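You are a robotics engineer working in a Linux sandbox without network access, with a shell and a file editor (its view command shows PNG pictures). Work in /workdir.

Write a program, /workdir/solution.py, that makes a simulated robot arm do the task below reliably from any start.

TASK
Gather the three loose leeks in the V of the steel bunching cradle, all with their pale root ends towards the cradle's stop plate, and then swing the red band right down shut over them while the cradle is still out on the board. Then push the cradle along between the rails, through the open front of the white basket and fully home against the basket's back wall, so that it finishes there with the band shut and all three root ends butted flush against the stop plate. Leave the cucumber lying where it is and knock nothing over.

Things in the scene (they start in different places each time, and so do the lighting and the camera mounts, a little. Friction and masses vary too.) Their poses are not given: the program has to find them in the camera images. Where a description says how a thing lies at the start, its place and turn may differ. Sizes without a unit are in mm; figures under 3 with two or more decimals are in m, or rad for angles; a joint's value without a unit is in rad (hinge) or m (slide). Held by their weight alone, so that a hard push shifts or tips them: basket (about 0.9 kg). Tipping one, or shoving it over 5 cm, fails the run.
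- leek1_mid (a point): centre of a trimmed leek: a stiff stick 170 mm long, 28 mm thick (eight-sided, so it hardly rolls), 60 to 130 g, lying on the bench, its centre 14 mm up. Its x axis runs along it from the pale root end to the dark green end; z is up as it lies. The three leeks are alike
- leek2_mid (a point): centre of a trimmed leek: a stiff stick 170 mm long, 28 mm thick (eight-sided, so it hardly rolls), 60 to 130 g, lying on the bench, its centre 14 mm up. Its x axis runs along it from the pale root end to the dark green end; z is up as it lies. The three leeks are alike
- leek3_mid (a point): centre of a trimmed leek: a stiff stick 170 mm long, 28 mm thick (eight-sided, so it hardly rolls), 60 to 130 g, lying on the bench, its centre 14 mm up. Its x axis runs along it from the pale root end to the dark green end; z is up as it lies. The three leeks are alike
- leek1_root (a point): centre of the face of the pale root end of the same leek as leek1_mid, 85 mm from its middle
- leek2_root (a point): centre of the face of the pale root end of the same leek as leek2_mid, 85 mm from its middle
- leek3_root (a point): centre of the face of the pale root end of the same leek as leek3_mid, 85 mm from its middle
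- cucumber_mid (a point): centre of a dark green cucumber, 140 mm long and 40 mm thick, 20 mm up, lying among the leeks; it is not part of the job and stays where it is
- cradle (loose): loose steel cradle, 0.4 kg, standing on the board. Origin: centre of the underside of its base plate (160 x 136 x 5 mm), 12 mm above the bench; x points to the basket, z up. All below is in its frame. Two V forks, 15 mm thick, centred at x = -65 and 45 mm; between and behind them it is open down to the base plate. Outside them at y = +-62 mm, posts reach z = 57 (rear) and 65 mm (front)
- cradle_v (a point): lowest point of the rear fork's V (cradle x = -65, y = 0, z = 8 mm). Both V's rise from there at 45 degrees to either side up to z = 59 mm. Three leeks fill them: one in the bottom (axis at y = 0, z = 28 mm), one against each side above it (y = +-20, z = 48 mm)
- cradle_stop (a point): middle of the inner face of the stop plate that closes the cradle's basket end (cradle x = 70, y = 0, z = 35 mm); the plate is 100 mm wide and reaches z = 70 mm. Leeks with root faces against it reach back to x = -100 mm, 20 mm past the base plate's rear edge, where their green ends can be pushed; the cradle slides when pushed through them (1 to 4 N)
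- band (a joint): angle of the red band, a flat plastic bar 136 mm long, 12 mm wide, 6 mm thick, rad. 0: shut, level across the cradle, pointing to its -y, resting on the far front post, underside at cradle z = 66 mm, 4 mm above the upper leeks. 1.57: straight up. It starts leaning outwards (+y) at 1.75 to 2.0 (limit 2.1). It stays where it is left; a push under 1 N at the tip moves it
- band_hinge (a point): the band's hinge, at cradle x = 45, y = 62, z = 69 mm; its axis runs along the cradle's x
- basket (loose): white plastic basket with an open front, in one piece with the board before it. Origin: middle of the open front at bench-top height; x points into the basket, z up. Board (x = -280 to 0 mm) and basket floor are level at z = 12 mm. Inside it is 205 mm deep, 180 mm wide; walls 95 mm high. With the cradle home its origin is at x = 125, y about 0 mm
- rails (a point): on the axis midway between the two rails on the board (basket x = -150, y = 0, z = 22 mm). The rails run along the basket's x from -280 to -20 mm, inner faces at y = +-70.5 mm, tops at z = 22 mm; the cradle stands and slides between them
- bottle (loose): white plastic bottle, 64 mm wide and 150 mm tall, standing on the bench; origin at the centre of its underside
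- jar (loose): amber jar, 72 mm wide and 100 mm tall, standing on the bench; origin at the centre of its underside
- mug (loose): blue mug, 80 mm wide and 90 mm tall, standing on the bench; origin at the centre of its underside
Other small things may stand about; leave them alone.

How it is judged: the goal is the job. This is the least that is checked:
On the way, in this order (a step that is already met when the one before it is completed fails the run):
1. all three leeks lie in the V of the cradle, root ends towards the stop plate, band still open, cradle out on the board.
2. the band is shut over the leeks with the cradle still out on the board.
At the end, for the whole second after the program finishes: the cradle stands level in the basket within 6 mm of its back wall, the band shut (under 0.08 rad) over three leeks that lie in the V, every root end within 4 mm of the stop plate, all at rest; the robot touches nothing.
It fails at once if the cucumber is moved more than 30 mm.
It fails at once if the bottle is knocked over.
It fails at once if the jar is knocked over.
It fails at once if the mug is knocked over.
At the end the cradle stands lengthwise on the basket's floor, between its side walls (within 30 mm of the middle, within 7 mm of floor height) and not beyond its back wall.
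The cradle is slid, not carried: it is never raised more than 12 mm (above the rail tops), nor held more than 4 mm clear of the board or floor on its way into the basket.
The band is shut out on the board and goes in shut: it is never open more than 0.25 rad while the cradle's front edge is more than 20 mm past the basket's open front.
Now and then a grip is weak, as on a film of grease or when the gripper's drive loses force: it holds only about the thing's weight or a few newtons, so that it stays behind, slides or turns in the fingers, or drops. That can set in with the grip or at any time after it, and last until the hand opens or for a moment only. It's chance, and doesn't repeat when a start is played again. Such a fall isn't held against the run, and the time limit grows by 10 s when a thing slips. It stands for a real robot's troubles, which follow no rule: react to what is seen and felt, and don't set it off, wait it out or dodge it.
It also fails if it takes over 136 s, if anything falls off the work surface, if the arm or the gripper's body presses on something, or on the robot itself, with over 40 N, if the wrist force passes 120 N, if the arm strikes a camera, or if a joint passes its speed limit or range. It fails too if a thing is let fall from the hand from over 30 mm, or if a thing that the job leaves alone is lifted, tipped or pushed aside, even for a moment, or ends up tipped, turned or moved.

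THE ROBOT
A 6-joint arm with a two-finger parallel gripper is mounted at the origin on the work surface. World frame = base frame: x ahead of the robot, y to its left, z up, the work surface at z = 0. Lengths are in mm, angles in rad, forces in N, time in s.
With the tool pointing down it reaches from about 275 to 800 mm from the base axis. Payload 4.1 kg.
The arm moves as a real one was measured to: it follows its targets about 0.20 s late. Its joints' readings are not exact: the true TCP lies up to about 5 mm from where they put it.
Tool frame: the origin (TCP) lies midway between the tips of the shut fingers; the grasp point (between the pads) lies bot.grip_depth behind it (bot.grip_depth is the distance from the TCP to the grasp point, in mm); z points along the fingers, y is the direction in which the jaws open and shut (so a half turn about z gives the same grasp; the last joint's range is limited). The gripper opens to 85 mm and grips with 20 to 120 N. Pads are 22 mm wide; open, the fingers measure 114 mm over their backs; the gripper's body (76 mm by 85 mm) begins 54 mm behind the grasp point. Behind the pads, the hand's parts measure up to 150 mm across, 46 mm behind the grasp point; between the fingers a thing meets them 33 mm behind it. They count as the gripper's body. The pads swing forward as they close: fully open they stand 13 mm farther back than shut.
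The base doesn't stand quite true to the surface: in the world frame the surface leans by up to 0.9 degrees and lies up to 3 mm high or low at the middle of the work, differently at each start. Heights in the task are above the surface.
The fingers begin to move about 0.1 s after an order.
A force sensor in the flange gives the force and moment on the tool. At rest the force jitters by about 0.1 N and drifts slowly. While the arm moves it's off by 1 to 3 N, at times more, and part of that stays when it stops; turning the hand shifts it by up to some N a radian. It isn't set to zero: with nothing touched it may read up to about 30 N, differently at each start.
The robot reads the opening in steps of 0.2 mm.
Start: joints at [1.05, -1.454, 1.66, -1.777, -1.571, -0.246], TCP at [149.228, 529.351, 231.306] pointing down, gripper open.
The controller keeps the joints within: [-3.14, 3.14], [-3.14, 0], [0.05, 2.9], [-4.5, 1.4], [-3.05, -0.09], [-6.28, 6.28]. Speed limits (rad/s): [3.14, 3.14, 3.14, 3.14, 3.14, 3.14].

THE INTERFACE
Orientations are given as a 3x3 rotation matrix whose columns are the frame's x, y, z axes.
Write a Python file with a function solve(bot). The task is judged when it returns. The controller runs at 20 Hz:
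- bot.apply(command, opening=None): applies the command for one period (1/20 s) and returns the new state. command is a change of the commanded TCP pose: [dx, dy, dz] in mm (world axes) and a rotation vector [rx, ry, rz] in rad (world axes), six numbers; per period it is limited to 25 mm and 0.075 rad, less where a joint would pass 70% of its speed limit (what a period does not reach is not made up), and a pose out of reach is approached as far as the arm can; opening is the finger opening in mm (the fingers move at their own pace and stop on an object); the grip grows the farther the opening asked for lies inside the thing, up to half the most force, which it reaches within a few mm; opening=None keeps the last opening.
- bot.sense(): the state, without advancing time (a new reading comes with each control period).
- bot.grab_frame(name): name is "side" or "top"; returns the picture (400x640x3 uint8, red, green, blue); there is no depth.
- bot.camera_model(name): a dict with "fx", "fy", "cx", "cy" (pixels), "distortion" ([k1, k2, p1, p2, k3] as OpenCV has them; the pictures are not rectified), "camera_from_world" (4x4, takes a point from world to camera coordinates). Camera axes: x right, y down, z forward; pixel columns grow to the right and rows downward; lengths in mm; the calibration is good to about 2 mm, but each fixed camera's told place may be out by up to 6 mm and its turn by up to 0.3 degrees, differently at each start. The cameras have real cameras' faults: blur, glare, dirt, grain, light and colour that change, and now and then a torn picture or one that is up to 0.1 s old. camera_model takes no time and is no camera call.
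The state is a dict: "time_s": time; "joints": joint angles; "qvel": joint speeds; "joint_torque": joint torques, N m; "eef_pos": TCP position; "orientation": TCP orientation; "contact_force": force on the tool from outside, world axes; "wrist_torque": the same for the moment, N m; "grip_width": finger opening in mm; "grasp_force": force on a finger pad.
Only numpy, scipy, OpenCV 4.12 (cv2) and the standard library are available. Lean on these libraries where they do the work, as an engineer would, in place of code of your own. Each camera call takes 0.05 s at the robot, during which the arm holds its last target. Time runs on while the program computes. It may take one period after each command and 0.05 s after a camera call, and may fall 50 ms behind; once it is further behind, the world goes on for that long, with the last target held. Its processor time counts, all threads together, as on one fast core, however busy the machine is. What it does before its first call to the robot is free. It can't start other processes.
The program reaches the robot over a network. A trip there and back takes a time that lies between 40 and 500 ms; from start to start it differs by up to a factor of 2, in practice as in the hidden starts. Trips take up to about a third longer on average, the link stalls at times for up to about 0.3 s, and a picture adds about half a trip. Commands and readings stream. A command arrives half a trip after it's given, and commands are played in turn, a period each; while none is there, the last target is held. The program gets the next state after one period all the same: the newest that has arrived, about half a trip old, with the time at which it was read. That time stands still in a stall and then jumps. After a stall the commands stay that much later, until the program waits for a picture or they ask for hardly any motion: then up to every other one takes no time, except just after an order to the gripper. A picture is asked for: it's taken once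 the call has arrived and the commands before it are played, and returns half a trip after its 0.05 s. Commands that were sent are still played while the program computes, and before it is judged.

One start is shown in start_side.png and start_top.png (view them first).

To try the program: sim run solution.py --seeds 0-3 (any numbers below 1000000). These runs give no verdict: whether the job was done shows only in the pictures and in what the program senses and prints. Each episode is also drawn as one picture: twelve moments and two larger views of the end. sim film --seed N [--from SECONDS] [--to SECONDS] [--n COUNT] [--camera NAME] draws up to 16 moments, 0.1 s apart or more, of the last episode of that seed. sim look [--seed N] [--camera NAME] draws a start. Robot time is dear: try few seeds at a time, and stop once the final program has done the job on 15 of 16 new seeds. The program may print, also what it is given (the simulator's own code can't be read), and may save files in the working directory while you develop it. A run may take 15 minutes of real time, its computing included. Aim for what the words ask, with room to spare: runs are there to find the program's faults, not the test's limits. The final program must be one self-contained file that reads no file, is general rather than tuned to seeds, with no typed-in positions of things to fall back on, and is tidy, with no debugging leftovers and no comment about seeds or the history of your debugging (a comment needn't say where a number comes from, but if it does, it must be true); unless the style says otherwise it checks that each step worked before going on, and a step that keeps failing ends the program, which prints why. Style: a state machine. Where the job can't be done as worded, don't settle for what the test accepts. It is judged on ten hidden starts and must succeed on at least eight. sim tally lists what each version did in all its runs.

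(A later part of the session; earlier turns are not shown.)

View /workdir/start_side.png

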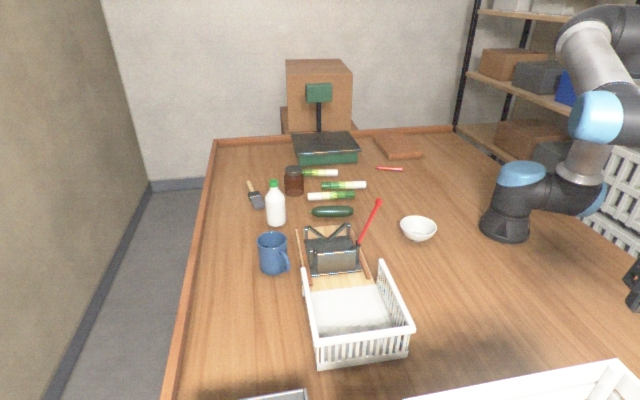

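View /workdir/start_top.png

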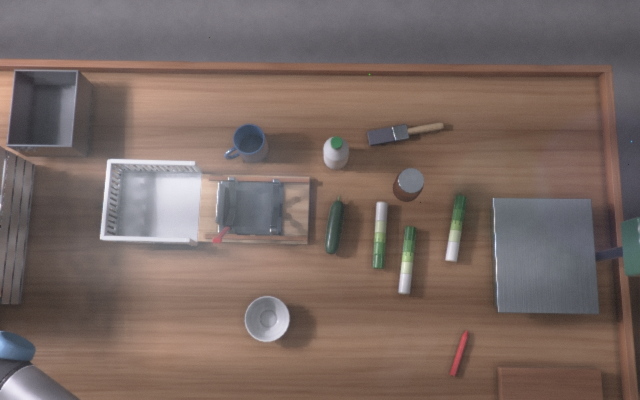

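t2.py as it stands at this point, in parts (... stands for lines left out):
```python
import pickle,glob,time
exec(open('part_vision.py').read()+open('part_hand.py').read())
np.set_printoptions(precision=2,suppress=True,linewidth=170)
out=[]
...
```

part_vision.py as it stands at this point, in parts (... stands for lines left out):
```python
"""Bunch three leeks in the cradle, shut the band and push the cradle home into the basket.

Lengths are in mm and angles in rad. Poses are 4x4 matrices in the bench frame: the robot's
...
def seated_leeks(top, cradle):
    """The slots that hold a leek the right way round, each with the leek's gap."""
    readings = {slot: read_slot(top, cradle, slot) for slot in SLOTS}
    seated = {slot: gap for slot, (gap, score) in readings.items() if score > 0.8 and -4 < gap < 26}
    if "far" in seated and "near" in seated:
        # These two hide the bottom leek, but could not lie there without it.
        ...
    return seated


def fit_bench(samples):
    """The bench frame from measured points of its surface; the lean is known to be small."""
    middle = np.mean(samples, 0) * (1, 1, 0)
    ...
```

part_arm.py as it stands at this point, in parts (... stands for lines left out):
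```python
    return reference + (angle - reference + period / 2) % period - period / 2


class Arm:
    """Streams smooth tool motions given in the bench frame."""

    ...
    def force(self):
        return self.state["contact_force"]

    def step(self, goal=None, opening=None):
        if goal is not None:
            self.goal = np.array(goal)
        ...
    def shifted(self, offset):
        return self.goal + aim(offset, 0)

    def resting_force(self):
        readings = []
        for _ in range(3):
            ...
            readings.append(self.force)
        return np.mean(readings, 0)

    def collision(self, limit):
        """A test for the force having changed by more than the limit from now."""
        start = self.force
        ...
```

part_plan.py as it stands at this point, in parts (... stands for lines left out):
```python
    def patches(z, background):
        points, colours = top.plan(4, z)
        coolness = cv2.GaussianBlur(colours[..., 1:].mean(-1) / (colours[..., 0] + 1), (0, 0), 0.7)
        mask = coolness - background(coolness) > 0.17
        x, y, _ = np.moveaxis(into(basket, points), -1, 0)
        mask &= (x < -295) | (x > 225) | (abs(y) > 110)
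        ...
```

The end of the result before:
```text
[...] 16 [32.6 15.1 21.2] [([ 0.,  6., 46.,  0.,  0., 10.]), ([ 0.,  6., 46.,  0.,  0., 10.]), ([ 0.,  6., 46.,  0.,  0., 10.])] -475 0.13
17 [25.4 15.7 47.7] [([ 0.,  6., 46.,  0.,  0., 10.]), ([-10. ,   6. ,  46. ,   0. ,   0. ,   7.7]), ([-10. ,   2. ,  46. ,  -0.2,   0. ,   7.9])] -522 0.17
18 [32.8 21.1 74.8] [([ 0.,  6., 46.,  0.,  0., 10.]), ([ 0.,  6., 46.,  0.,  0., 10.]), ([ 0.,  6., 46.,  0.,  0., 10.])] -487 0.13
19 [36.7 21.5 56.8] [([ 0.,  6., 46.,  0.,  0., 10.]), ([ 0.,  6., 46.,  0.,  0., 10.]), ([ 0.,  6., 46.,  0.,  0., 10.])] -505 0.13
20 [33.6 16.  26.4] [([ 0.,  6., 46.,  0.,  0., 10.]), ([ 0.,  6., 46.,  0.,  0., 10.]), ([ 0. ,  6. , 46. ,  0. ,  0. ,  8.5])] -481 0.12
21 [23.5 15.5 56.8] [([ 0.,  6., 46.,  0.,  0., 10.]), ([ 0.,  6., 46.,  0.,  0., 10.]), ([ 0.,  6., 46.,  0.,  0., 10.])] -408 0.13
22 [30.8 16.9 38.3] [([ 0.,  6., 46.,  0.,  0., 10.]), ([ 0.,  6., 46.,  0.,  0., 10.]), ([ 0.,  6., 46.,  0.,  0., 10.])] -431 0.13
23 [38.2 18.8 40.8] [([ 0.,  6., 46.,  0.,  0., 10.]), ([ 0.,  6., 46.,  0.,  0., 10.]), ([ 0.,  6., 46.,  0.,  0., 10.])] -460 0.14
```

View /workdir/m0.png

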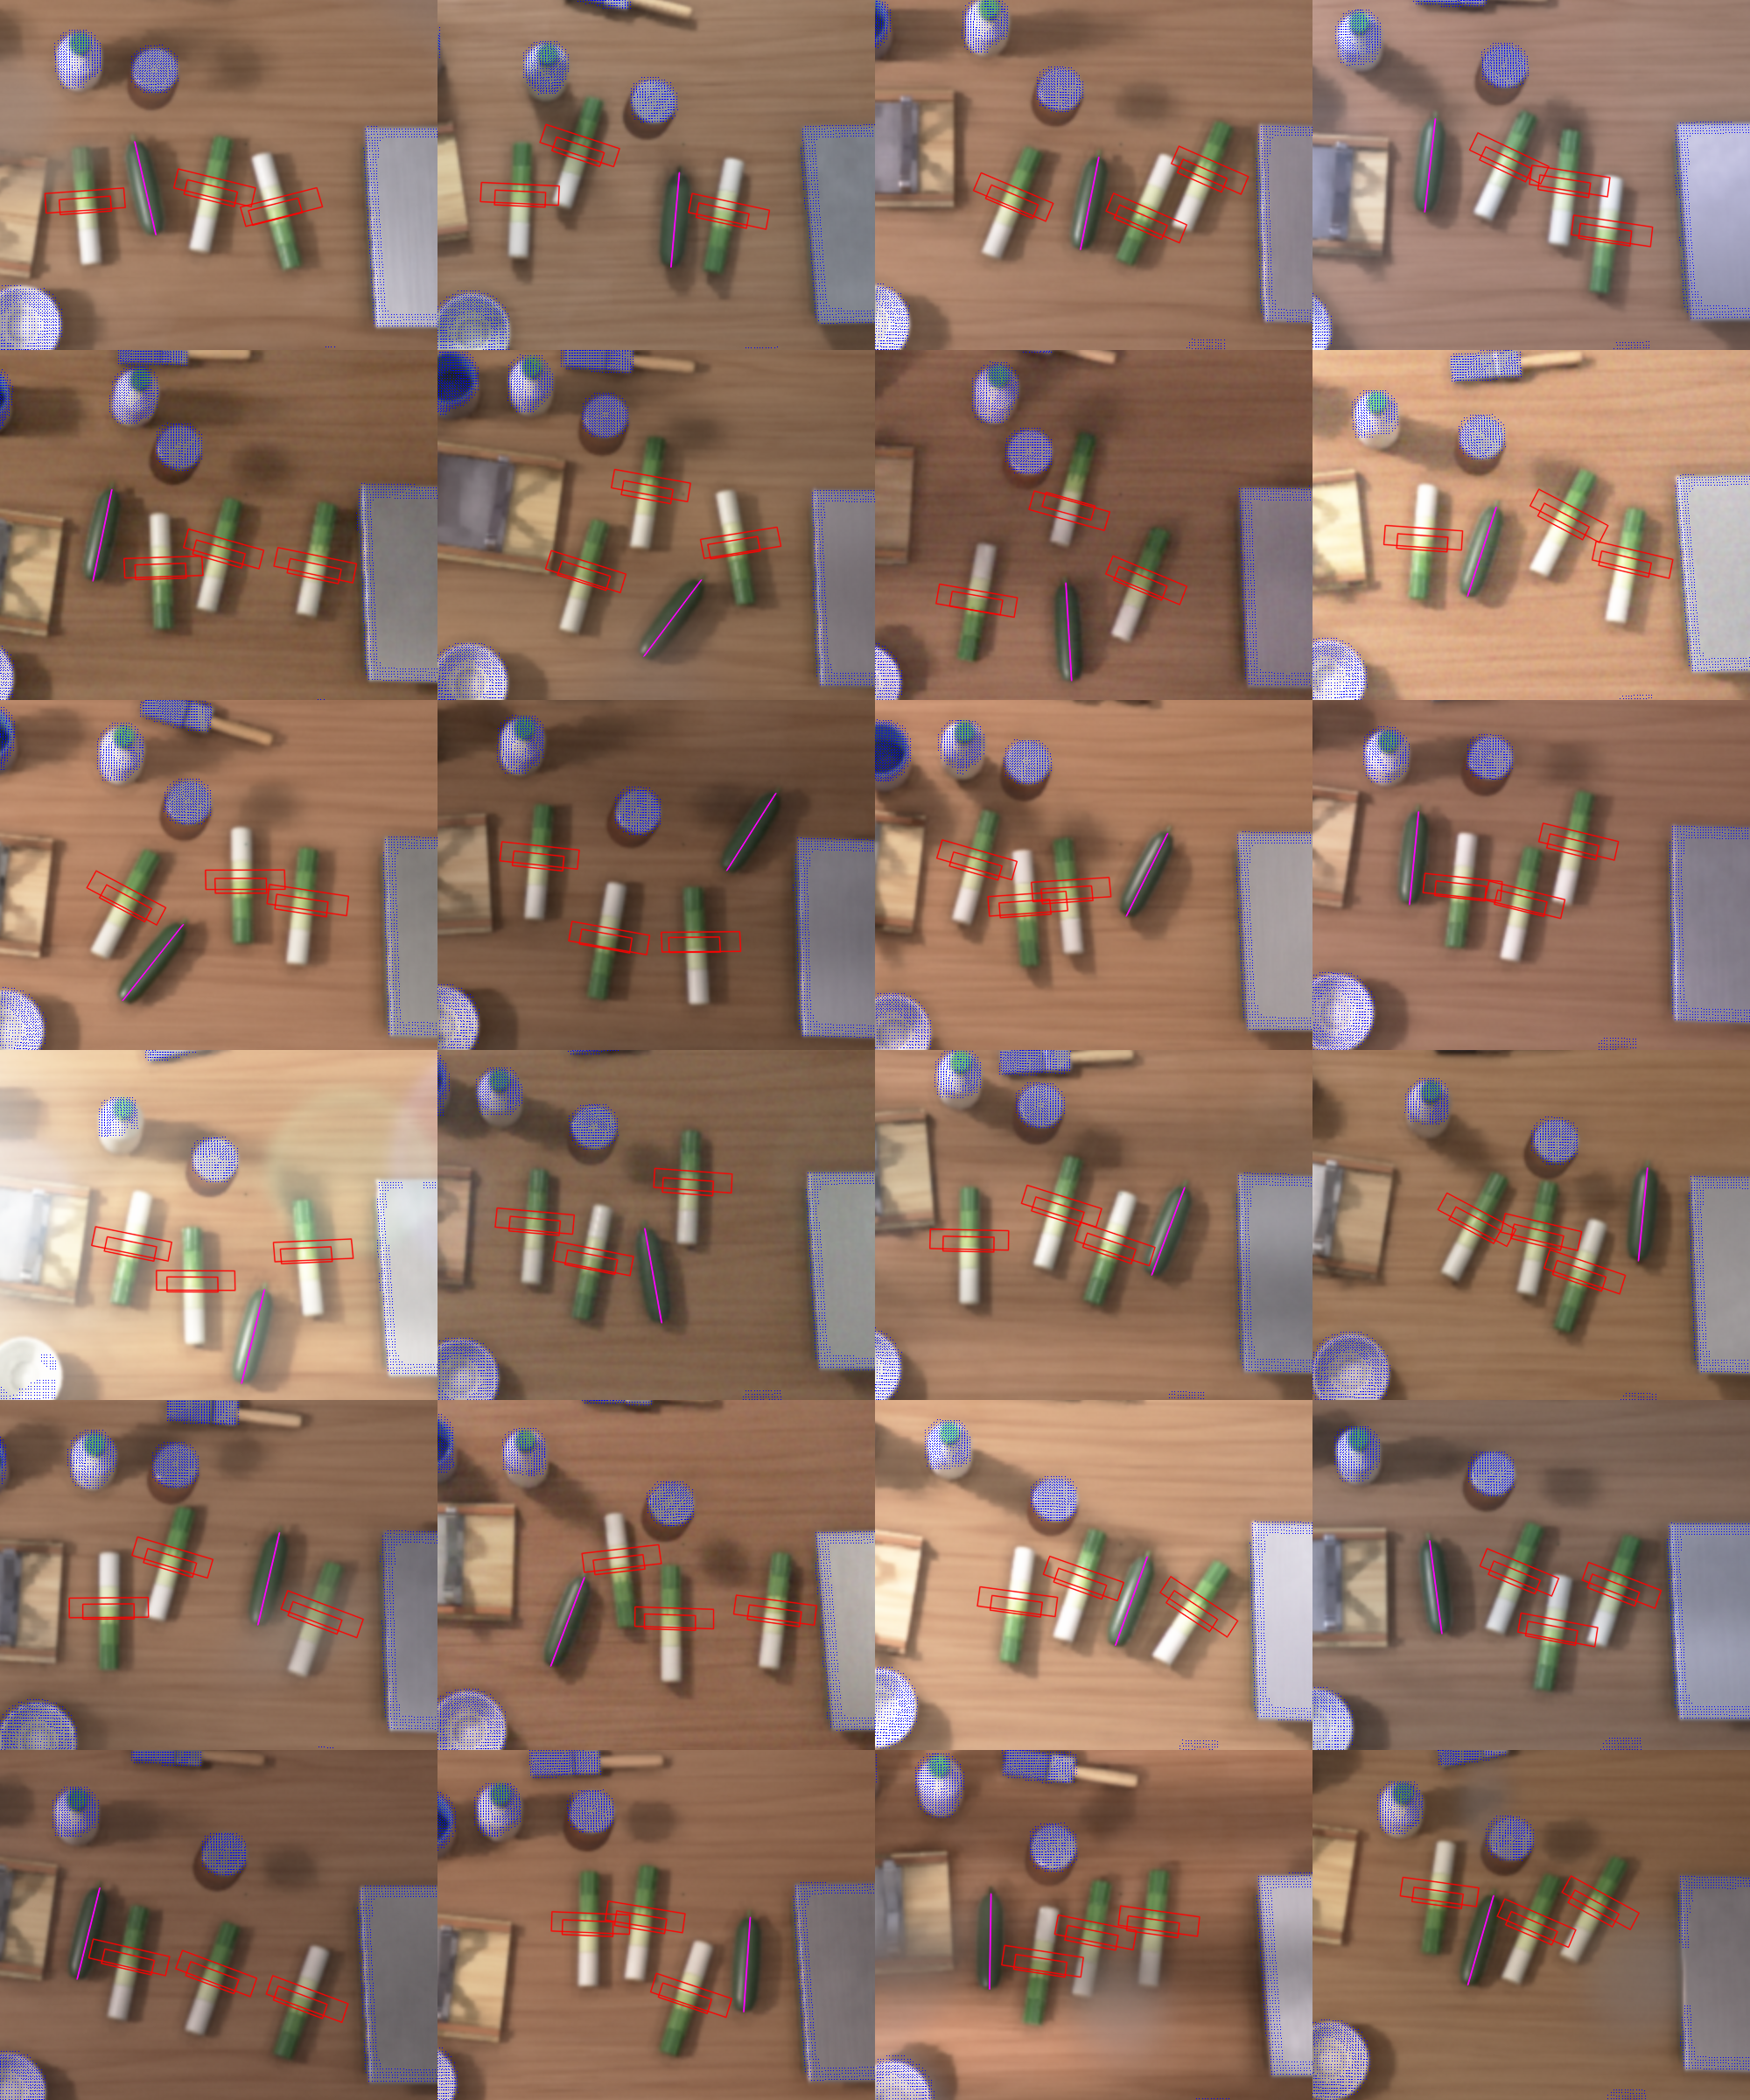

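```bash
cd /workdir; sed -i 's/background(coolness) > 0.17/background(coolness) > 0.14/' part_plan.py
python3 - <<'E'
s=open('part_vision.py').read()
s=s.replace('''def fit_bench(''','''def fit_shut_cradle(views, basket):
    """Pose of the loaded, shut cradle anywhere on its way, from the band and the upper leeks."""
    def placed(x):
        return basket @ flat_pose(*x[:3], FLOOR_Z)

    def score(x):
        leeks = [slot_leek(placed(x), slot, x[3]) for slot in ("far", "near")]
        return (band_contrast(views, placed(x), 0.0) / 60
                + sum(LEEK.score(views[0], leek.centre, leek.axis) for leek in leeks))

    start = max(((x, 0, 0, 2) for x in np.arange(-200, HOME_X + 10, 3)), key=score)
    return placed(maximise(score, start, (2, 3, 0.02, 2))[0])


def fit_bench(''')
s=s.replace('score > 0.8 and -4 < gap < 26','score > 0.85 and -4 < gap < 26')
open('part_vision.py','w').write(s)
s=open('part_arm.py').read()
s=s.replace('''class Arm:''','''def aim_at(hand, yaw_near, period):
    """The goal that puts the tool in a frame whose z points up the hand."""
    swing = np.cross(UP, hand[:3, 2])
    tilt = swing / np.sinc(np.arccos(min(hand[2, 2], 1.0)) / np.pi)
    yaw = yaw_of(turn(-tilt) @ hand[:3, :3])
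    return aim(hand[:3, 3], nearest_angle(yaw, yaw_near, period), tilt[:2])


def at_height(goal, z):
    return aim((*goal[:2], z), goal[3], goal[4:])


class Arm:''')
open('part_arm.py','w').write(s)
E
cat > part_job.py <<'E'


# ------------------------------------------------------------------ the job

PARK = (230.0, -270.0, 260.0)         # TCP place from which the arm hides nothing of the work
CARRY_Z = 180.0                       # a held leek clears the bottle
OVER_BAND_Z = 255.0
RELEASE = {"bottom": (0.0, 35.0), "near": (23.5, 59.0), "far": (-23.5, 59.0)}   # cradle y, z
RELEASE_GAP = 7.0                     # between root and stop plate
GRIP_OPENING, HELD_WIDTH = 14.0, (22.0, 34.0)
PAD_HALF_WIDTH = 11.0
BAND_ARM = 108.0                      # distance from the hinge at which the fingers bear
SHUT_ANGLE, OPEN_ANGLE = 0.05, 1.5
PUSH_OPENING, PUSH_Z, PUSH_BEYOND = 16.0, 27.0, 2.5
FLUSH_GAP = 3.0                       # root to stop plate plus cradle to back wall
TRIES = {"survey": 3, "calibrate": 2, "look again": 4, "pick": 8, "shut the band": 3, "push": 3}


class Job:
    """The state machine. Each state is a method that returns the next state, or None when done.

    survey -> calibrate -> choose_leek -> pick -> place -> inspect -> choose_leek ...
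    inspect -> shut_band -> inspect -> push -> check_home
    """

    def __init__(self, bot):
        self.bot = bot
        self.arm = Arm(bot)
        self.cameras = {name: Camera(bot.camera_model(name)) for name in ("top", "side")}
        self.tries = dict.fromkeys(TRIES, 0)
        self.views = self.basket = self.cradle = self.band = self.cucumber = None
        self.seated = {}
        self.leeks = []
        self.leek = self.grasp = None

    def run(self):
        state = self.survey
        while state:
            state = state()

    def report(self, message):
        print(f"{self.arm.state['time_s']:6.1f} s  {message}")

    def retry(self, step, why, state):
        """Go to the state that repeats a step, unless the step has failed too often."""
        self.tries[step] += 1
        if self.tries[step] >= TRIES[step]:
            raise Failure(f"{why} ({self.tries[step]} tries)")
        self.report(f"{why}; trying again")
        return state

    def photograph(self, top=1, side=1):
        return [View(self.cameras[name], [self.bot.grab_frame(name) for _ in range(count)])
                for name, count in (("top", top), ("side", side))]

    def look(self):
        """Move the arm out of the way and take new pictures."""
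        arm = self.arm
        arm.move(at_height(arm.goal, max(arm.goal[2], CARRY_Z)), aim(PARK, arm.goal[3]))
        self.views = self.photograph(top=1 + min(self.tries["look again"], 1))

    def locate_fixture(self):
        """Fit basket, cradle and band to the pictures. False if one of them is not clearly seen."""
        basket, basket_contrast = fit_basket(self.views, self.basket)
        cradle, cradle_contrast = fit_cradle(self.views, basket)
        band, band_contrast = fit_band(self.views, cradle)
        if basket_contrast < 8 or cradle_contrast < 3 or band_contrast < 12:
            return False
        self.basket, self.cradle, self.band = basket, cradle, band
        return True

    def holding(self):
        return HELD_WIDTH[0] < self.arm.width < HELD_WIDTH[1]

    def destination(self):
        """Where the next leek is let go: just above the first free slot."""
        slot = next(slot for slot in RELEASE if slot not in self.seated)
        return Stick(out_of(self.cradle, (SEATED_X - RELEASE_GAP, *RELEASE[slot])), -self.cradle[:3, 0])

    def is_seated(self, leek):
        """Whether a leek found in the top view is one of those seated in the V."""
        if not self.seated:
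            return False
        ends = self.cameras["top"].at_height(leek.along(np.array([-80, 80])), FLOOR_Z + 42)
        root, end = into(self.cradle, ends)
        ys = [SLOTS[slot][0] for slot in self.seated]
        return root[0] > 35 and all(min(ys) - 13 < y < max(ys) + 13 for y in (root[1], end[1]))

    def is_cucumber(self, leek):
        return (self.cucumber.distance(leek.along(40.0), CUCUMBER_HALF) < 18
                and leek.score < 0.85)

    # -- states

    def survey(self):
        """Find everything roughly, with the cameras as they are told to be."""
        self.views = self.photograph(top=2, side=2)
        self.basket, contrast = fit_basket(self.views, search_basket(self.views), free_height=True)
        self.leeks = find_leeks(self.views[0])[:3]
        if contrast < 8:
            return self.retry("survey", "the basket is not seen", self.survey)
        if len(self.leeks) < 3:
            return self.retry("survey", "three leeks are not seen", self.survey)
        if find_cucumber(self.views[0], self.leeks) is None:
            return self.retry("survey", "the cucumber is not seen", self.survey)
        return self.calibrate

    def calibrate(self):
        """Show the hand to both cameras, so that they agree with the arm, then level the bench."""
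        arm = self.arm
        stations = [out_of(self.basket, (60, 0, OVER_BAND_Z)), out_of(self.basket, (-290, 30, CARRY_Z)),
                    (*np.mean([leek.centre for leek in self.leeks], 0)[:2], CARRY_Z)]
        sightings = {name: [] for name in self.cameras}
        for index, station in enumerate(stations):
            # Leaning outwards, the hand shows the top camera its whole outline.
            bearing = np.arctan2(station[1], station[0])
            goal = aim(station, bearing, 0.95 * np.array([np.sin(bearing), -np.cos(bearing)]))
            over = [at_height(goal, OVER_BAND_Z + 10)] if index < 2 else []
            arm.move(*over, goal, opening=WIDE_OPEN)
            arm.settle()
            views = self.photograph()
            arm.step()
            for name, view, empty in zip(self.cameras, views, self.views):
                point, pixel, explained = sight_hand(view, empty, arm.tool)
                if explained > 0.2:
                    sightings[name].append((point, pixel))
        if min(map(len, sightings.values())) < 2:
            arm.move(at_height(arm.goal, OVER_BAND_Z + 10))
            return self.retry("calibrate", "the hand is not seen", self.calibrate)
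        for name, camera in self.cameras.items():
            camera.calibrate(sightings[name])
        return self.level

    def level(self):
        """Measure the bench's height under the basket and the leeks, and work in its frame."""
        top, side = self.views
        basket, _ = fit_basket(self.views, self.basket, free_height=True)
        surface = [out_of(basket, (60, 0, 0))] * 2
        for leek in self.leeks:
            leek = LEEK.refine(top, leek)
            z, agreement = leek_height(top, side, leek)
            if agreement > 0.75:
                surface.append(top.camera.at_height(leek.centre, z) - LEEK_RADIUS * UP)
        bench = fit_bench(np.array(surface))
        self.arm.use_frame(bench)
        for camera in self.cameras.values():
            camera.frame = np.linalg.inv(bench) @ camera.frame
        self.basket = np.linalg.inv(bench) @ basket
        self.leeks = find_leeks(top)[:3]
        self.cucumber = find_cucumber(top, self.leeks)
        if self.cucumber is None:
            raise Failure("the cucumber is no longer seen")
        if not self.locate_fixture():
            return self.retry("look again", "the cradle is not clearly seen", self.inspect)
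        return self.choose_leek

    def inspect(self):
        """Look at the cradle out on the board, and decide what is left to do."""
        self.look()
        if not self.locate_fixture():
            return self.retry("look again", "the cradle is not clearly seen", self.inspect)
        top = self.views[0]
        self.seated = seated_leeks(top, self.cradle)
        self.report(f"band at {self.band:.2f} rad; in the V, with gap to the stop: "
                    + (", ".join(f"{slot} {gap:.0f} mm" for slot, gap in self.seated.items()) or "nothing"))
        if self.holding():
            return self.place
        if len(self.seated) == 3:
            self.tries["look again"] = 0
            return self.push if self.band < SHUT_ANGLE else self.shut_band
        if self.band < OPEN_ANGLE:
            return self.retry("look again", "the band is down, but not over three leeks", self.inspect)
        loose = [leek for leek in find_leeks(top) if not self.is_seated(leek) and not self.is_cucumber(leek)]
        self.leeks = loose[:3 - len(self.seated)]
        if not self.leeks:
            return self.retry("look again", "a leek is missing", self.inspect)
        self.tries["look again"] = 0
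        self.cucumber = find_cucumber(top, self.leeks) or self.cucumber
        return self.choose_leek

    def choose_leek(self):
        """Work out how the loose leeks lie, and which is the easiest to take."""
        top = self.views[0]
        fixture = fixture_points(self.basket, self.cradle, self.band)
        seated = [slot_leek(self.cradle, slot, gap) for slot, gap in self.seated.items()]
        fixed = [fixture, self.cucumber.upper_side(CUCUMBER_HALF, CUCUMBER_RADIUS)]
        fixed += [leek.upper_side(LEEK_HALF, LEEK_RADIUS) for leek in seated]
        # Where leeks cross, the partly hidden one matches worse and lies underneath.
        leeks, surfaces = [], []
        for leek in reversed(self.leeks):
            leeks.append(come_to_rest(top, leek, np.vstack(fixed + surfaces)))
            surfaces.append(leeks[-1].upper_side(LEEK_HALF, LEEK_RADIUS))
        fixed.append(standing_things(top, self.basket, leeks + [self.cucumber]))
        options = []
        for index, leek in enumerate(leeks):
            obstacles = np.vstack(fixed + surfaces[:index] + surfaces[index + 1:])
            merit, room, grasp = plan_grasp(leek, obstacles, self.destination(), fixture)
            if room > -2:
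                options.append((merit + leek.centre[2] + 30 * min(leek.score - 0.85, 0), leek, grasp))
        if not options:
            return self.retry("pick", "the hand has no room at any loose leek", self.inspect)
        _, self.leek, self.grasp = max(options, key=lambda option: option[0])
        return self.pick

    def pick(self):
        """Come down on the leek along the hand's axis, grip it and lift it."""
        arm = self.arm
        hand = self.grasp.hand(self.leek)
        down = aim_at(hand, 0.0, np.pi)
        above = down + aim(hand[:3, 2] * max(CARRY_Z - down[2], 60) / hand[2, 2], 0)
        in_cradle = np.linalg.norm(self.leek.centre - self.cradle[:3, 3]) < 200
        over = [at_height(above, OVER_BAND_Z)] if in_cradle else []
        arm.move(*over, above, opening=self.grasp.opening)
        arm.settle(within=2.0)
        bump = arm.collision(12.0)
        if not (arm.move(down + aim(25 * hand[:3, 2], 0), speed=200, stop=bump)
                and arm.move(down, speed=60, stop=bump) and arm.settle(within=1.0, stop=bump)):
            arm.move(above, speed=200)
            return self.retry("pick", "the hand met something on its way to a leek", self.inspect)
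        arm.wait(lambda: arm.width < HELD_WIDTH[0] or (self.holding() and arm.state["grasp_force"] > 15),
                 1.5, opening=GRIP_OPENING)
        if not self.holding():
            arm.wait(lambda: False, 0.4, opening=self.grasp.opening)
            arm.move(above, speed=200)
            return self.retry("pick", "the fingers did not close on the leek", self.inspect)
        arm.move(arm.shifted(20 * hand[:3, 2]), speed=80)
        arm.move(above, speed=220)
        # A leek that lay on the cradle may have hidden what is in the V.
        return self.inspect if in_cradle and self.leek.centre[2] > 35 else self.place

    def place(self):
        """Carry the leek in from behind the cradle, lower it to its slot and let go."""
        arm = self.arm
        down = aim_at(self.grasp.hand(self.destination(), rolled=False), arm.goal[3], 2 * np.pi)
        above = at_height(down, CARRY_Z)
        behind = above - aim(70 * self.cradle[:3, 0], 0)

        def lost():
            return not self.holding()

        if not (arm.move(behind, above, stop=lost) and arm.settle(within=2.0, stop=lost)):
            arm.step(opening=WIDE_OPEN)
            return self.retry("pick", "the leek slipped from the fingers", self.inspect)
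        bump = arm.collision(15.0)
        lowered = (arm.move(down + aim(40 * UP, 0), speed=200, stop=lambda: lost() or bump())
                   and arm.move(down, speed=70, stop=lambda: lost() or bump())
                   and arm.settle(within=1.0, stop=lambda: lost() or bump()))
        if not lowered:
            # Go back to where the arm was when it felt this, as the commands run ahead of it.
            arm.move(at_height(down, arm.tool[2, 3] + 3), speed=200)
        arm.wait(lambda: arm.width > RELEASE_OPENING - 1, 1.5, opening=RELEASE_OPENING)
        arm.move(arm.shifted(25 * UP), speed=80)
        arm.move(above, speed=220)
        arm.step(opening=WIDE_OPEN / 2)
        if not lowered:
            return self.retry("pick", "the leek slipped or met something on its way down", self.inspect)
        return self.inspect

    def shut_band(self):
        """Swing the band over with the shut fingers and press it onto its post."""
        arm = self.arm
        yaw = nearest_angle(yaw_of(self.cradle) + np.pi / 2, 0.0, np.pi)

        def bearing_on(angle, outwards=0.0):
            face = HINGE + BAND_ARM * band_direction(angle) + 3 * band_direction(angle + np.pi / 2)
            return aim(out_of(self.cradle, face + (0, PAD_HALF_WIDTH + outwards, 0)), yaw)

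        if self.band > 1.2:
            overhang = (BAND_LENGTH - BAND_ARM) * max(band_direction(self.band)[1], 0)
            start, first = bearing_on(self.band, overhang + 16), min(self.band, np.pi / 2)
        else:
            start, first = bearing_on(self.band + 0.15), self.band
        arm.move(at_height(start, OVER_BAND_Z), opening=0.0)
        arm.settle(within=3.0)
        arm.move(start, speed=200)
        bump = arm.collision(15.0)
        swung = (arm.move(*map(bearing_on, np.linspace(max(first, 0.16), 0.16, 12)), speed=110, stop=bump)
                 and arm.move(bearing_on(0.04), speed=30, stop=bump) and arm.settle(within=0.5, stop=bump))
        pressed = swung and arm.press_down(lowest=bearing_on(0.0)[2] - 5, force=3.0)
        arm.move(arm.shifted(30 * UP), speed=100)
        arm.move(at_height(arm.goal, CARRY_Z if swung else OVER_BAND_Z))
        if not pressed:
            self.report("the band was not felt to reach its post")
        self.tries["shut the band"] += 1
        if self.tries["shut the band"] > TRIES["shut the band"]:
            raise Failure("the band does not stay shut")
        return self.inspect

    def push(self):
        """Push on the green ends: this butts the leeks up and slides the cradle home."""
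        arm = self.arm
        yaw = nearest_angle(yaw_of(self.basket), arm.goal[3], np.pi)
        contact_x = SEATED_X - LEEK_HALF - PAD_HALF_WIDTH
        start = aim(out_of(self.cradle, (contact_x - max(self.seated.values()) - 10, 0, PUSH_Z)), yaw)
        ahead = self.basket[:3, 0]
        end = aim(out_of(self.basket, (HOME_X + contact_x + PUSH_BEYOND, 0, FLOOR_Z + PUSH_Z)), yaw)
        arm.move(at_height(start, CARRY_Z), opening=PUSH_OPENING)
        arm.settle(within=2.0)
        bump = arm.collision(12.0)
        if arm.move(start, speed=130, stop=bump) and arm.settle(within=1.5, stop=bump):
            jam = arm.collision(20.0)
            if arm.move(end - aim(12 * ahead, 0), speed=65, stop=jam) and arm.move(end, speed=10, stop=jam):
                arm.settle(within=0.4, stop=jam)
            arm.move(arm.shifted(-15 * ahead), speed=50)
        arm.move(at_height(arm.goal, CARRY_Z), speed=220)
        return self.check_home

    def check_home(self):
        """See that the cradle is home, the band shut and the roots flush."""
        self.look()
        self.basket, _ = fit_basket(self.views, self.basket)
        self.cradle = fit_shut_cradle(self.views, self.basket)
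        self.band, contrast = fit_band(self.views, self.cradle)
        seated = seated_leeks(self.views[0], self.cradle)
        if len(seated) < 3 or contrast < 12:
            return self.retry("look again", "the band over three leeks is not seen", self.check_home)
        self.seated = seated
        short = HOME_X - into(self.basket, self.cradle[:3, 3])[0] + max(seated.values())
        self.report(f"band at {self.band:.2f} rad; the last root is {short:.1f} mm short of home")
        if self.band > SHUT_ANGLE + 0.02:
            raise Failure("the band has come open on the way in")
        if short > FLUSH_GAP:
            return self.retry("push", "the cradle is not home with the roots flush", self.push)
        self.report("done")
        return None


def solve(bot):
    try:
        Job(bot).run()
    except Failure as failure:
        print(f"stopped: {failure}")
E
python3 - <<'E'
s=open('part_arm.py').read()
a=s.index('    def resting_force'); b=s.index('    def collision')
s=s[:a]+'''    def press_down(self, lowest, force):
        """Creep down until the force is felt. False if the lowest height comes first.

        The goal is kept just below the last position read, so that a late reading cannot let
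        the stiff arm run far into what it touches.
        """
        free = self.force[2]
        for _ in range(int(10 / PERIOD)):
            z = self.tool[2, 3]
            if self.force[2] - free > force or z < lowest:
                break
            self.step(at_height(self.goal, min(self.goal[2], max(self.goal[2] - 0.15, z - 0.9))))
        return self.force[2] - free > force

'''+s[b:]
s=s.replace('''    def step(self''','''    def use_frame(self, bench):
        self.bench = bench
        self.goal = aim_at(np.linalg.inv(bench) @ self.sent * (1, -1, -1, 1), self.goal[3], 2 * np.pi)

    def step(self''',1)
open('part_arm.py','w').write(s)
E
cat > trailer.py <<'E'


import pickle, os
_solve = solve
class _Rec:
    def __init__(s, bot): s.b=bot; s.log=[]; s.pics=[]; s.grip_depth=bot.grip_depth; s.tag=''
    def apply(s,c,o=None):
        r=s.b.apply(c,o); s.log.append((s.tag,o,r)); return r
    def sense(s): return s.b.sense()
    def camera_model(s,n): return s.b.camera_model(n)
    def grab_frame(s,n):
        p=s.b.grab_frame(n); s.pics.append((s.tag,n,len(s.log),p)); return p
def solve(bot):
    rec=_Rec(bot); job=Job(rec); snaps=[]
    state=job.survey
    try:
        while state:
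            rec.tag=state.__name__
            nxt=state()
            snaps.append((rec.tag,job.arm.state['time_s'],len(rec.pics),len(rec.log),dict(basket=job.basket,cradle=job.cradle,band=job.band,seated=dict(job.seated),bench=job.arm.bench,cams={n:c.frame for n,c in job.cameras.items()},leeks=[(l.centre,l.axis,l.score) for l in job.leeks],cuc=job.cucumber and (job.cucumber.centre,job.cucumber.axis),leek=job.leek and (job.leek.centre,job.leek.axis),grasp=job.grasp and tuple(vars(job.grasp).values()))))
            if rec.tag=='choose_leek' and job.grasp: print('   ',job.leek.centre.round(),job.leek.axis.round(2),round(job.leek.score,2),np.array(list(vars(job.grasp).values())))
            state=nxt
        if 'extra' in globals(): extra(job,rec,snaps)
    except Failure as f: print('stopped:',f)
    finally:
        c=np.linalg.inv(bot.camera_model('top')['camera_from_world'])[:3,3]
        name='/workdir/runs/r%d_%d_%d.pkl'%tuple(abs(c*10)); print(name)
        pickle.dump((rec.log,rec.pics,snaps,{n:bot.camera_model(n) for n in('top','side')}),open(name,'wb'))
E
cat > touch.py <<'E'

def extra(job,rec,snaps):
    rec.tag='touch'; arm=job.arm
    p=[s[4]['leek'][0] for s in snaps if s[0]=='pick'][0]
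    arm.move(aim((*p[:2],150),0),opening=0.); arm.settle(2); arm.move(aim((*p[:2],20),0),speed=150); arm.move(aim((*p[:2],5),0),speed=30); arm.settle(.3)
    arm.press_down(-6,3); print('bench touched at',arm.tool[2,3].round(1)); arm.move(aim((*p[:2],60),0))
E
cat > build.sh <<'E'
cd /workdir; cat part_vision.py part_hand.py part_plan.py part_arm.py part_job.py > solution.py; cat solution.py trailer.py > dev.py; cat dev.py touch.py > devt.py
E
mkdir -p runs; sh build.sh; sim run devt.py --seeds 0-1
```

```text
seed 0: ran (137.2 s, 2.71 s of it while the program computed)
  peaks (forces smoothed over 0.04 s; joint_speed as a share of its limit): {'wrist_N': 16.29, 'joint_speed': 0.52}
  printed:
        [ 488. -172.   14.] [1.   0.06 0.  ] 0.89 [ 0.  6. 46.  0.  0.]
      27.7 s  band at 1.88 rad; in the V, with gap to the stop: bottom 8 mm
        [ 477. -448.   14.] [-0.97 -0.24  0.  ] 0.91 [ 0.  6. 46.  0.  0.]
      44.6 s  band at 1.88 rad; in the V, with gap to the stop: bottom 8 mm
        [467.  39.  63.] [ 0.17  0.98 -0.04] 0.78 [ 0.   6.  46.  -0.2  0. ]
      55.4 s  band at 1.90 rad; in the V, with gap to the stop: bottom 8 mm
      65.8 s  band at 1.90 rad; in the V, with gap to the stop: bottom 8 mm, near 8 mm
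        [ 504. -355.   14.] [ 0.97 -0.25  0.  ] 0.94 [ 0.  6. 46.  0.  0.]
      81.9 s  band at 1.90 rad; in the V, with gap to the stop: bottom 8 mm, far 8 mm, near 9 mm
      95.6 s  band at 0.00 rad; in the V, with gap to the stop: bottom 8 mm, far 10 mm, near 10 mm
     112.3 s  band at 0.02 rad; the last root is 6.1 mm short of home
     112.3 s  the cradle is not home with the roots flush; trying again
     123.4 s  band at 0.02 rad; the last root is 6.3 mm short of home
     123.4 s  the cradle is not home with the roots flush; trying again
     134.3 s  band at 0.02 rad; the last root is 5.8 mm short of home
    stopped: the cradle is not home with the roots flush (3 tries)
    /workdir/runs/r2814_1786_15440.pkl
seed 1: stopped at 136.01 s: out of time (136.01 s, 4.03 s of it while the program computed)
  peaks (forces smoothed over 0.04 s; joint_speed as a share of its limit): {'wrist_N': 7.46, 'joint_speed': 0.62}
  printed:
        [ 572. -247.   14.] [ 0.94 -0.34  0.  ] 0.92 [ 0.  6. 46.  0.  0.]
      27.7 s  band at 1.86 rad; in the V, with gap to the stop: bottom 6 mm
        [ 471. -457.   14.] [-0.97  0.24  0.  ] 0.95 [ 0.  6. 46.  0.  0.]
      43.6 s  band at 1.86 rad; in the V, with gap to the stop: bottom 4 mm
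        [501.  48.  61.] [-0.14  0.99  0.  ] 0.68 [ 0.   2.  46.  -0.2  0. ]
      52.9 s  band at 1.84 rad; in the V, with gap to the stop: bottom 5 mm
      61.8 s  band at 1.86 rad; in the V, with gap to the stop: bottom 4 mm
        [501.  46.  61.] [-0.15  0.99  0.  ] 0.68 [ 0.   2.  46.  -0.2  0. ]
      71.1 s  band at 1.86 rad; in the V, with gap to the stop: bottom 6 mm
      80.1 s  band at 1.84 rad; in the V, with gap to the stop: bottom 2 mm
        [501.  46.  61.] [-0.16  0.99  0.  ] 0.68 [ 0.   2.  46.  -0.2  0. ]
      89.5 s  band at 1.86 rad; in the V, with gap to the stop: bottom 6 mm
      98.4 s  band at 1.86 rad; in the V, with gap to the stop: bottom 4 mm
        [500.  46.  61.] [-0.16  0.99  0.  ] 0.68 [ 0.   2.  46.  -0.2  0. ]
     107.8 s  band at 1.86 rad; in the V, with gap to the stop: bottom 6 mm
     116.6 s  band at 1.86 rad; in the V, with gap to the stop: bottom 4 mm
        [500.  46.  61.] [-0.15  0.99  0.  ] 0.68 [ 0.   2.  46.  -0.2  0. ]
     126.0 s  band at 1.86 rad; in the V, with gap to the stop: bottom 6 mm
seed 0 drawn, picture: /workdir/pics/film_33_0.png
seed 1 drawn, picture: /workdir/pics/film_33_1.png
2 run
```

View /workdir/pics/film_33_0.png

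```bash
cd /workdir; ls runs; cat > show.py <<'E'
import pickle,sys
exec(open('solution.py').read())
np.set_printoptions(precision=2,suppress=True,linewidth=170)
def load(f):
    log,pics,snaps,cm=pickle.load(open(f,'rb')); return log,pics,snaps,cm
def views_at(pics,snap,cm):
    V=[]
    for n in('top','side'):
        c=Camera(cm[n]); c.frame=snap[4]['cams'][n]
        V.append(View(c,[[p for p in pics[:snap[2]] if p[1]==n][-1][3]]))
    return V
def rect(v,F,z,X=(-130,110),Y=(-90,90),k=2):
    xs,ys=np.arange(*X,1/k),np.arange(Y[1],Y[0],-1/k)
    P=grid(xs,ys,[z]).reshape(len(xs),len(ys),3).transpose(1,0,2)
    return v.colours(out_of(F,P))[...,::-1].astype(np.uint8).copy()
if __name__=='__main__':
  for f in sys.argv[1:]:
    log,pics,snaps,cm=load(f); out=[]
    for s in snaps:
        if s[0] in('inspect','check_home'):
            top,side=V=views_at(pics,s,cm); c=s[4]['cradle']
            print(s[0],round(s[1]),into(s[4]['basket'],c[:3,3]),s[4]['basket'][:2,3],[np.array(read_slot(top,c,k)) for k in SLOTS])
            im=rect(top,c,55)
            for y in(-34,-20,0,20,34): cv2.line(im,(0,180-2*y),(40,180-2*y),(255,0,0))
            for x in(-100,70): cv2.line(im,(260+2*x,0),(260+2*x,90),(255,0,0))
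            u=side.camera.project(out_of(c,(0,0,50))).astype(int)
            out.append(np.hstack([im,cv2.resize(side.image[u[1]-45:u[1]+45,u[0]-45:u[0]+45,::-1].astype(np.uint8),(360,360),interpolation=cv2.INTER_CUBIC)]))
    if len(out)%2: out.append(out[0]*0)
    cv2.imwrite('m0.png',np.vstack([np.hstack(out[i:i+2]) for i in range(0,len(out),2)]))
E
python3 show.py runs/r2814*
```

View /workdir/m0.png

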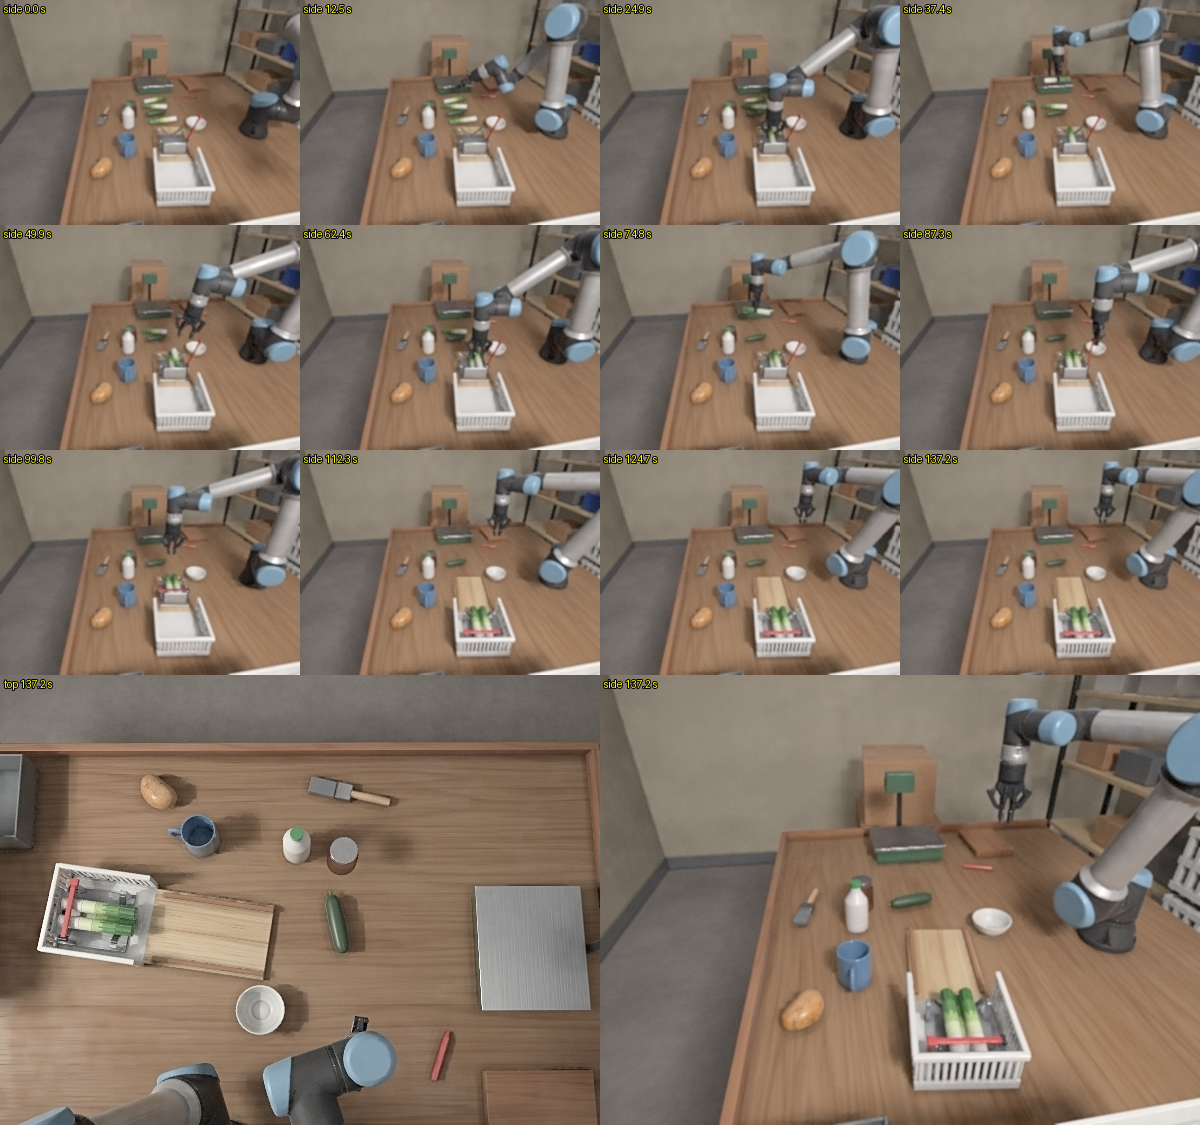

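```text
r2814_1786_15440.pkl
inspect 28 [-115.08    1.47   12.  ] [510.62 172.38] [array([8.5 , 0.99]), array([39.5 ,  0.56]), array([28.  ,  0.59])]
inspect 45 [-114.75    1.58   12.  ] [510.63 172.44] [array([8.5 , 0.97]), array([39.5 ,  0.52]), array([-14.  ,  -0.33])]
inspect 55 [-115.45    2.05   12.  ] [509.75 172.5 ] [array([8.  , 0.99]), array([39.5 ,  0.58]), array([29.  ,  0.52])]
inspect 66 [-115.48    2.03   12.  ] [509.72 172.42] [array([8.  , 0.99]), array([39.5 ,  0.56]), array([7.5 , 0.99])]
inspect 82 [-115.33    1.98   12.  ] [509.74 172.56] [array([7.5 , 0.98]), array([7.5 , 0.99]), array([9.  , 0.98])]
inspect 96 [-115.01    2.28   12.  ] [509.72 172.35] [array([8.5 , 0.98]), array([9.5 , 0.98]), array([10.5 ,  0.97])]
check_home 112 [124.87   3.57  12.  ] [510.22 174.38] [array([-0.5 ,  0.97]), array([5.  , 0.96]), array([6.  , 0.95])]
check_home 123 [125.24   3.6   12.  ] [510.76 176.43] [array([0.5 , 0.96]), array([5.  , 0.95]), array([6.5 , 0.95])]
```

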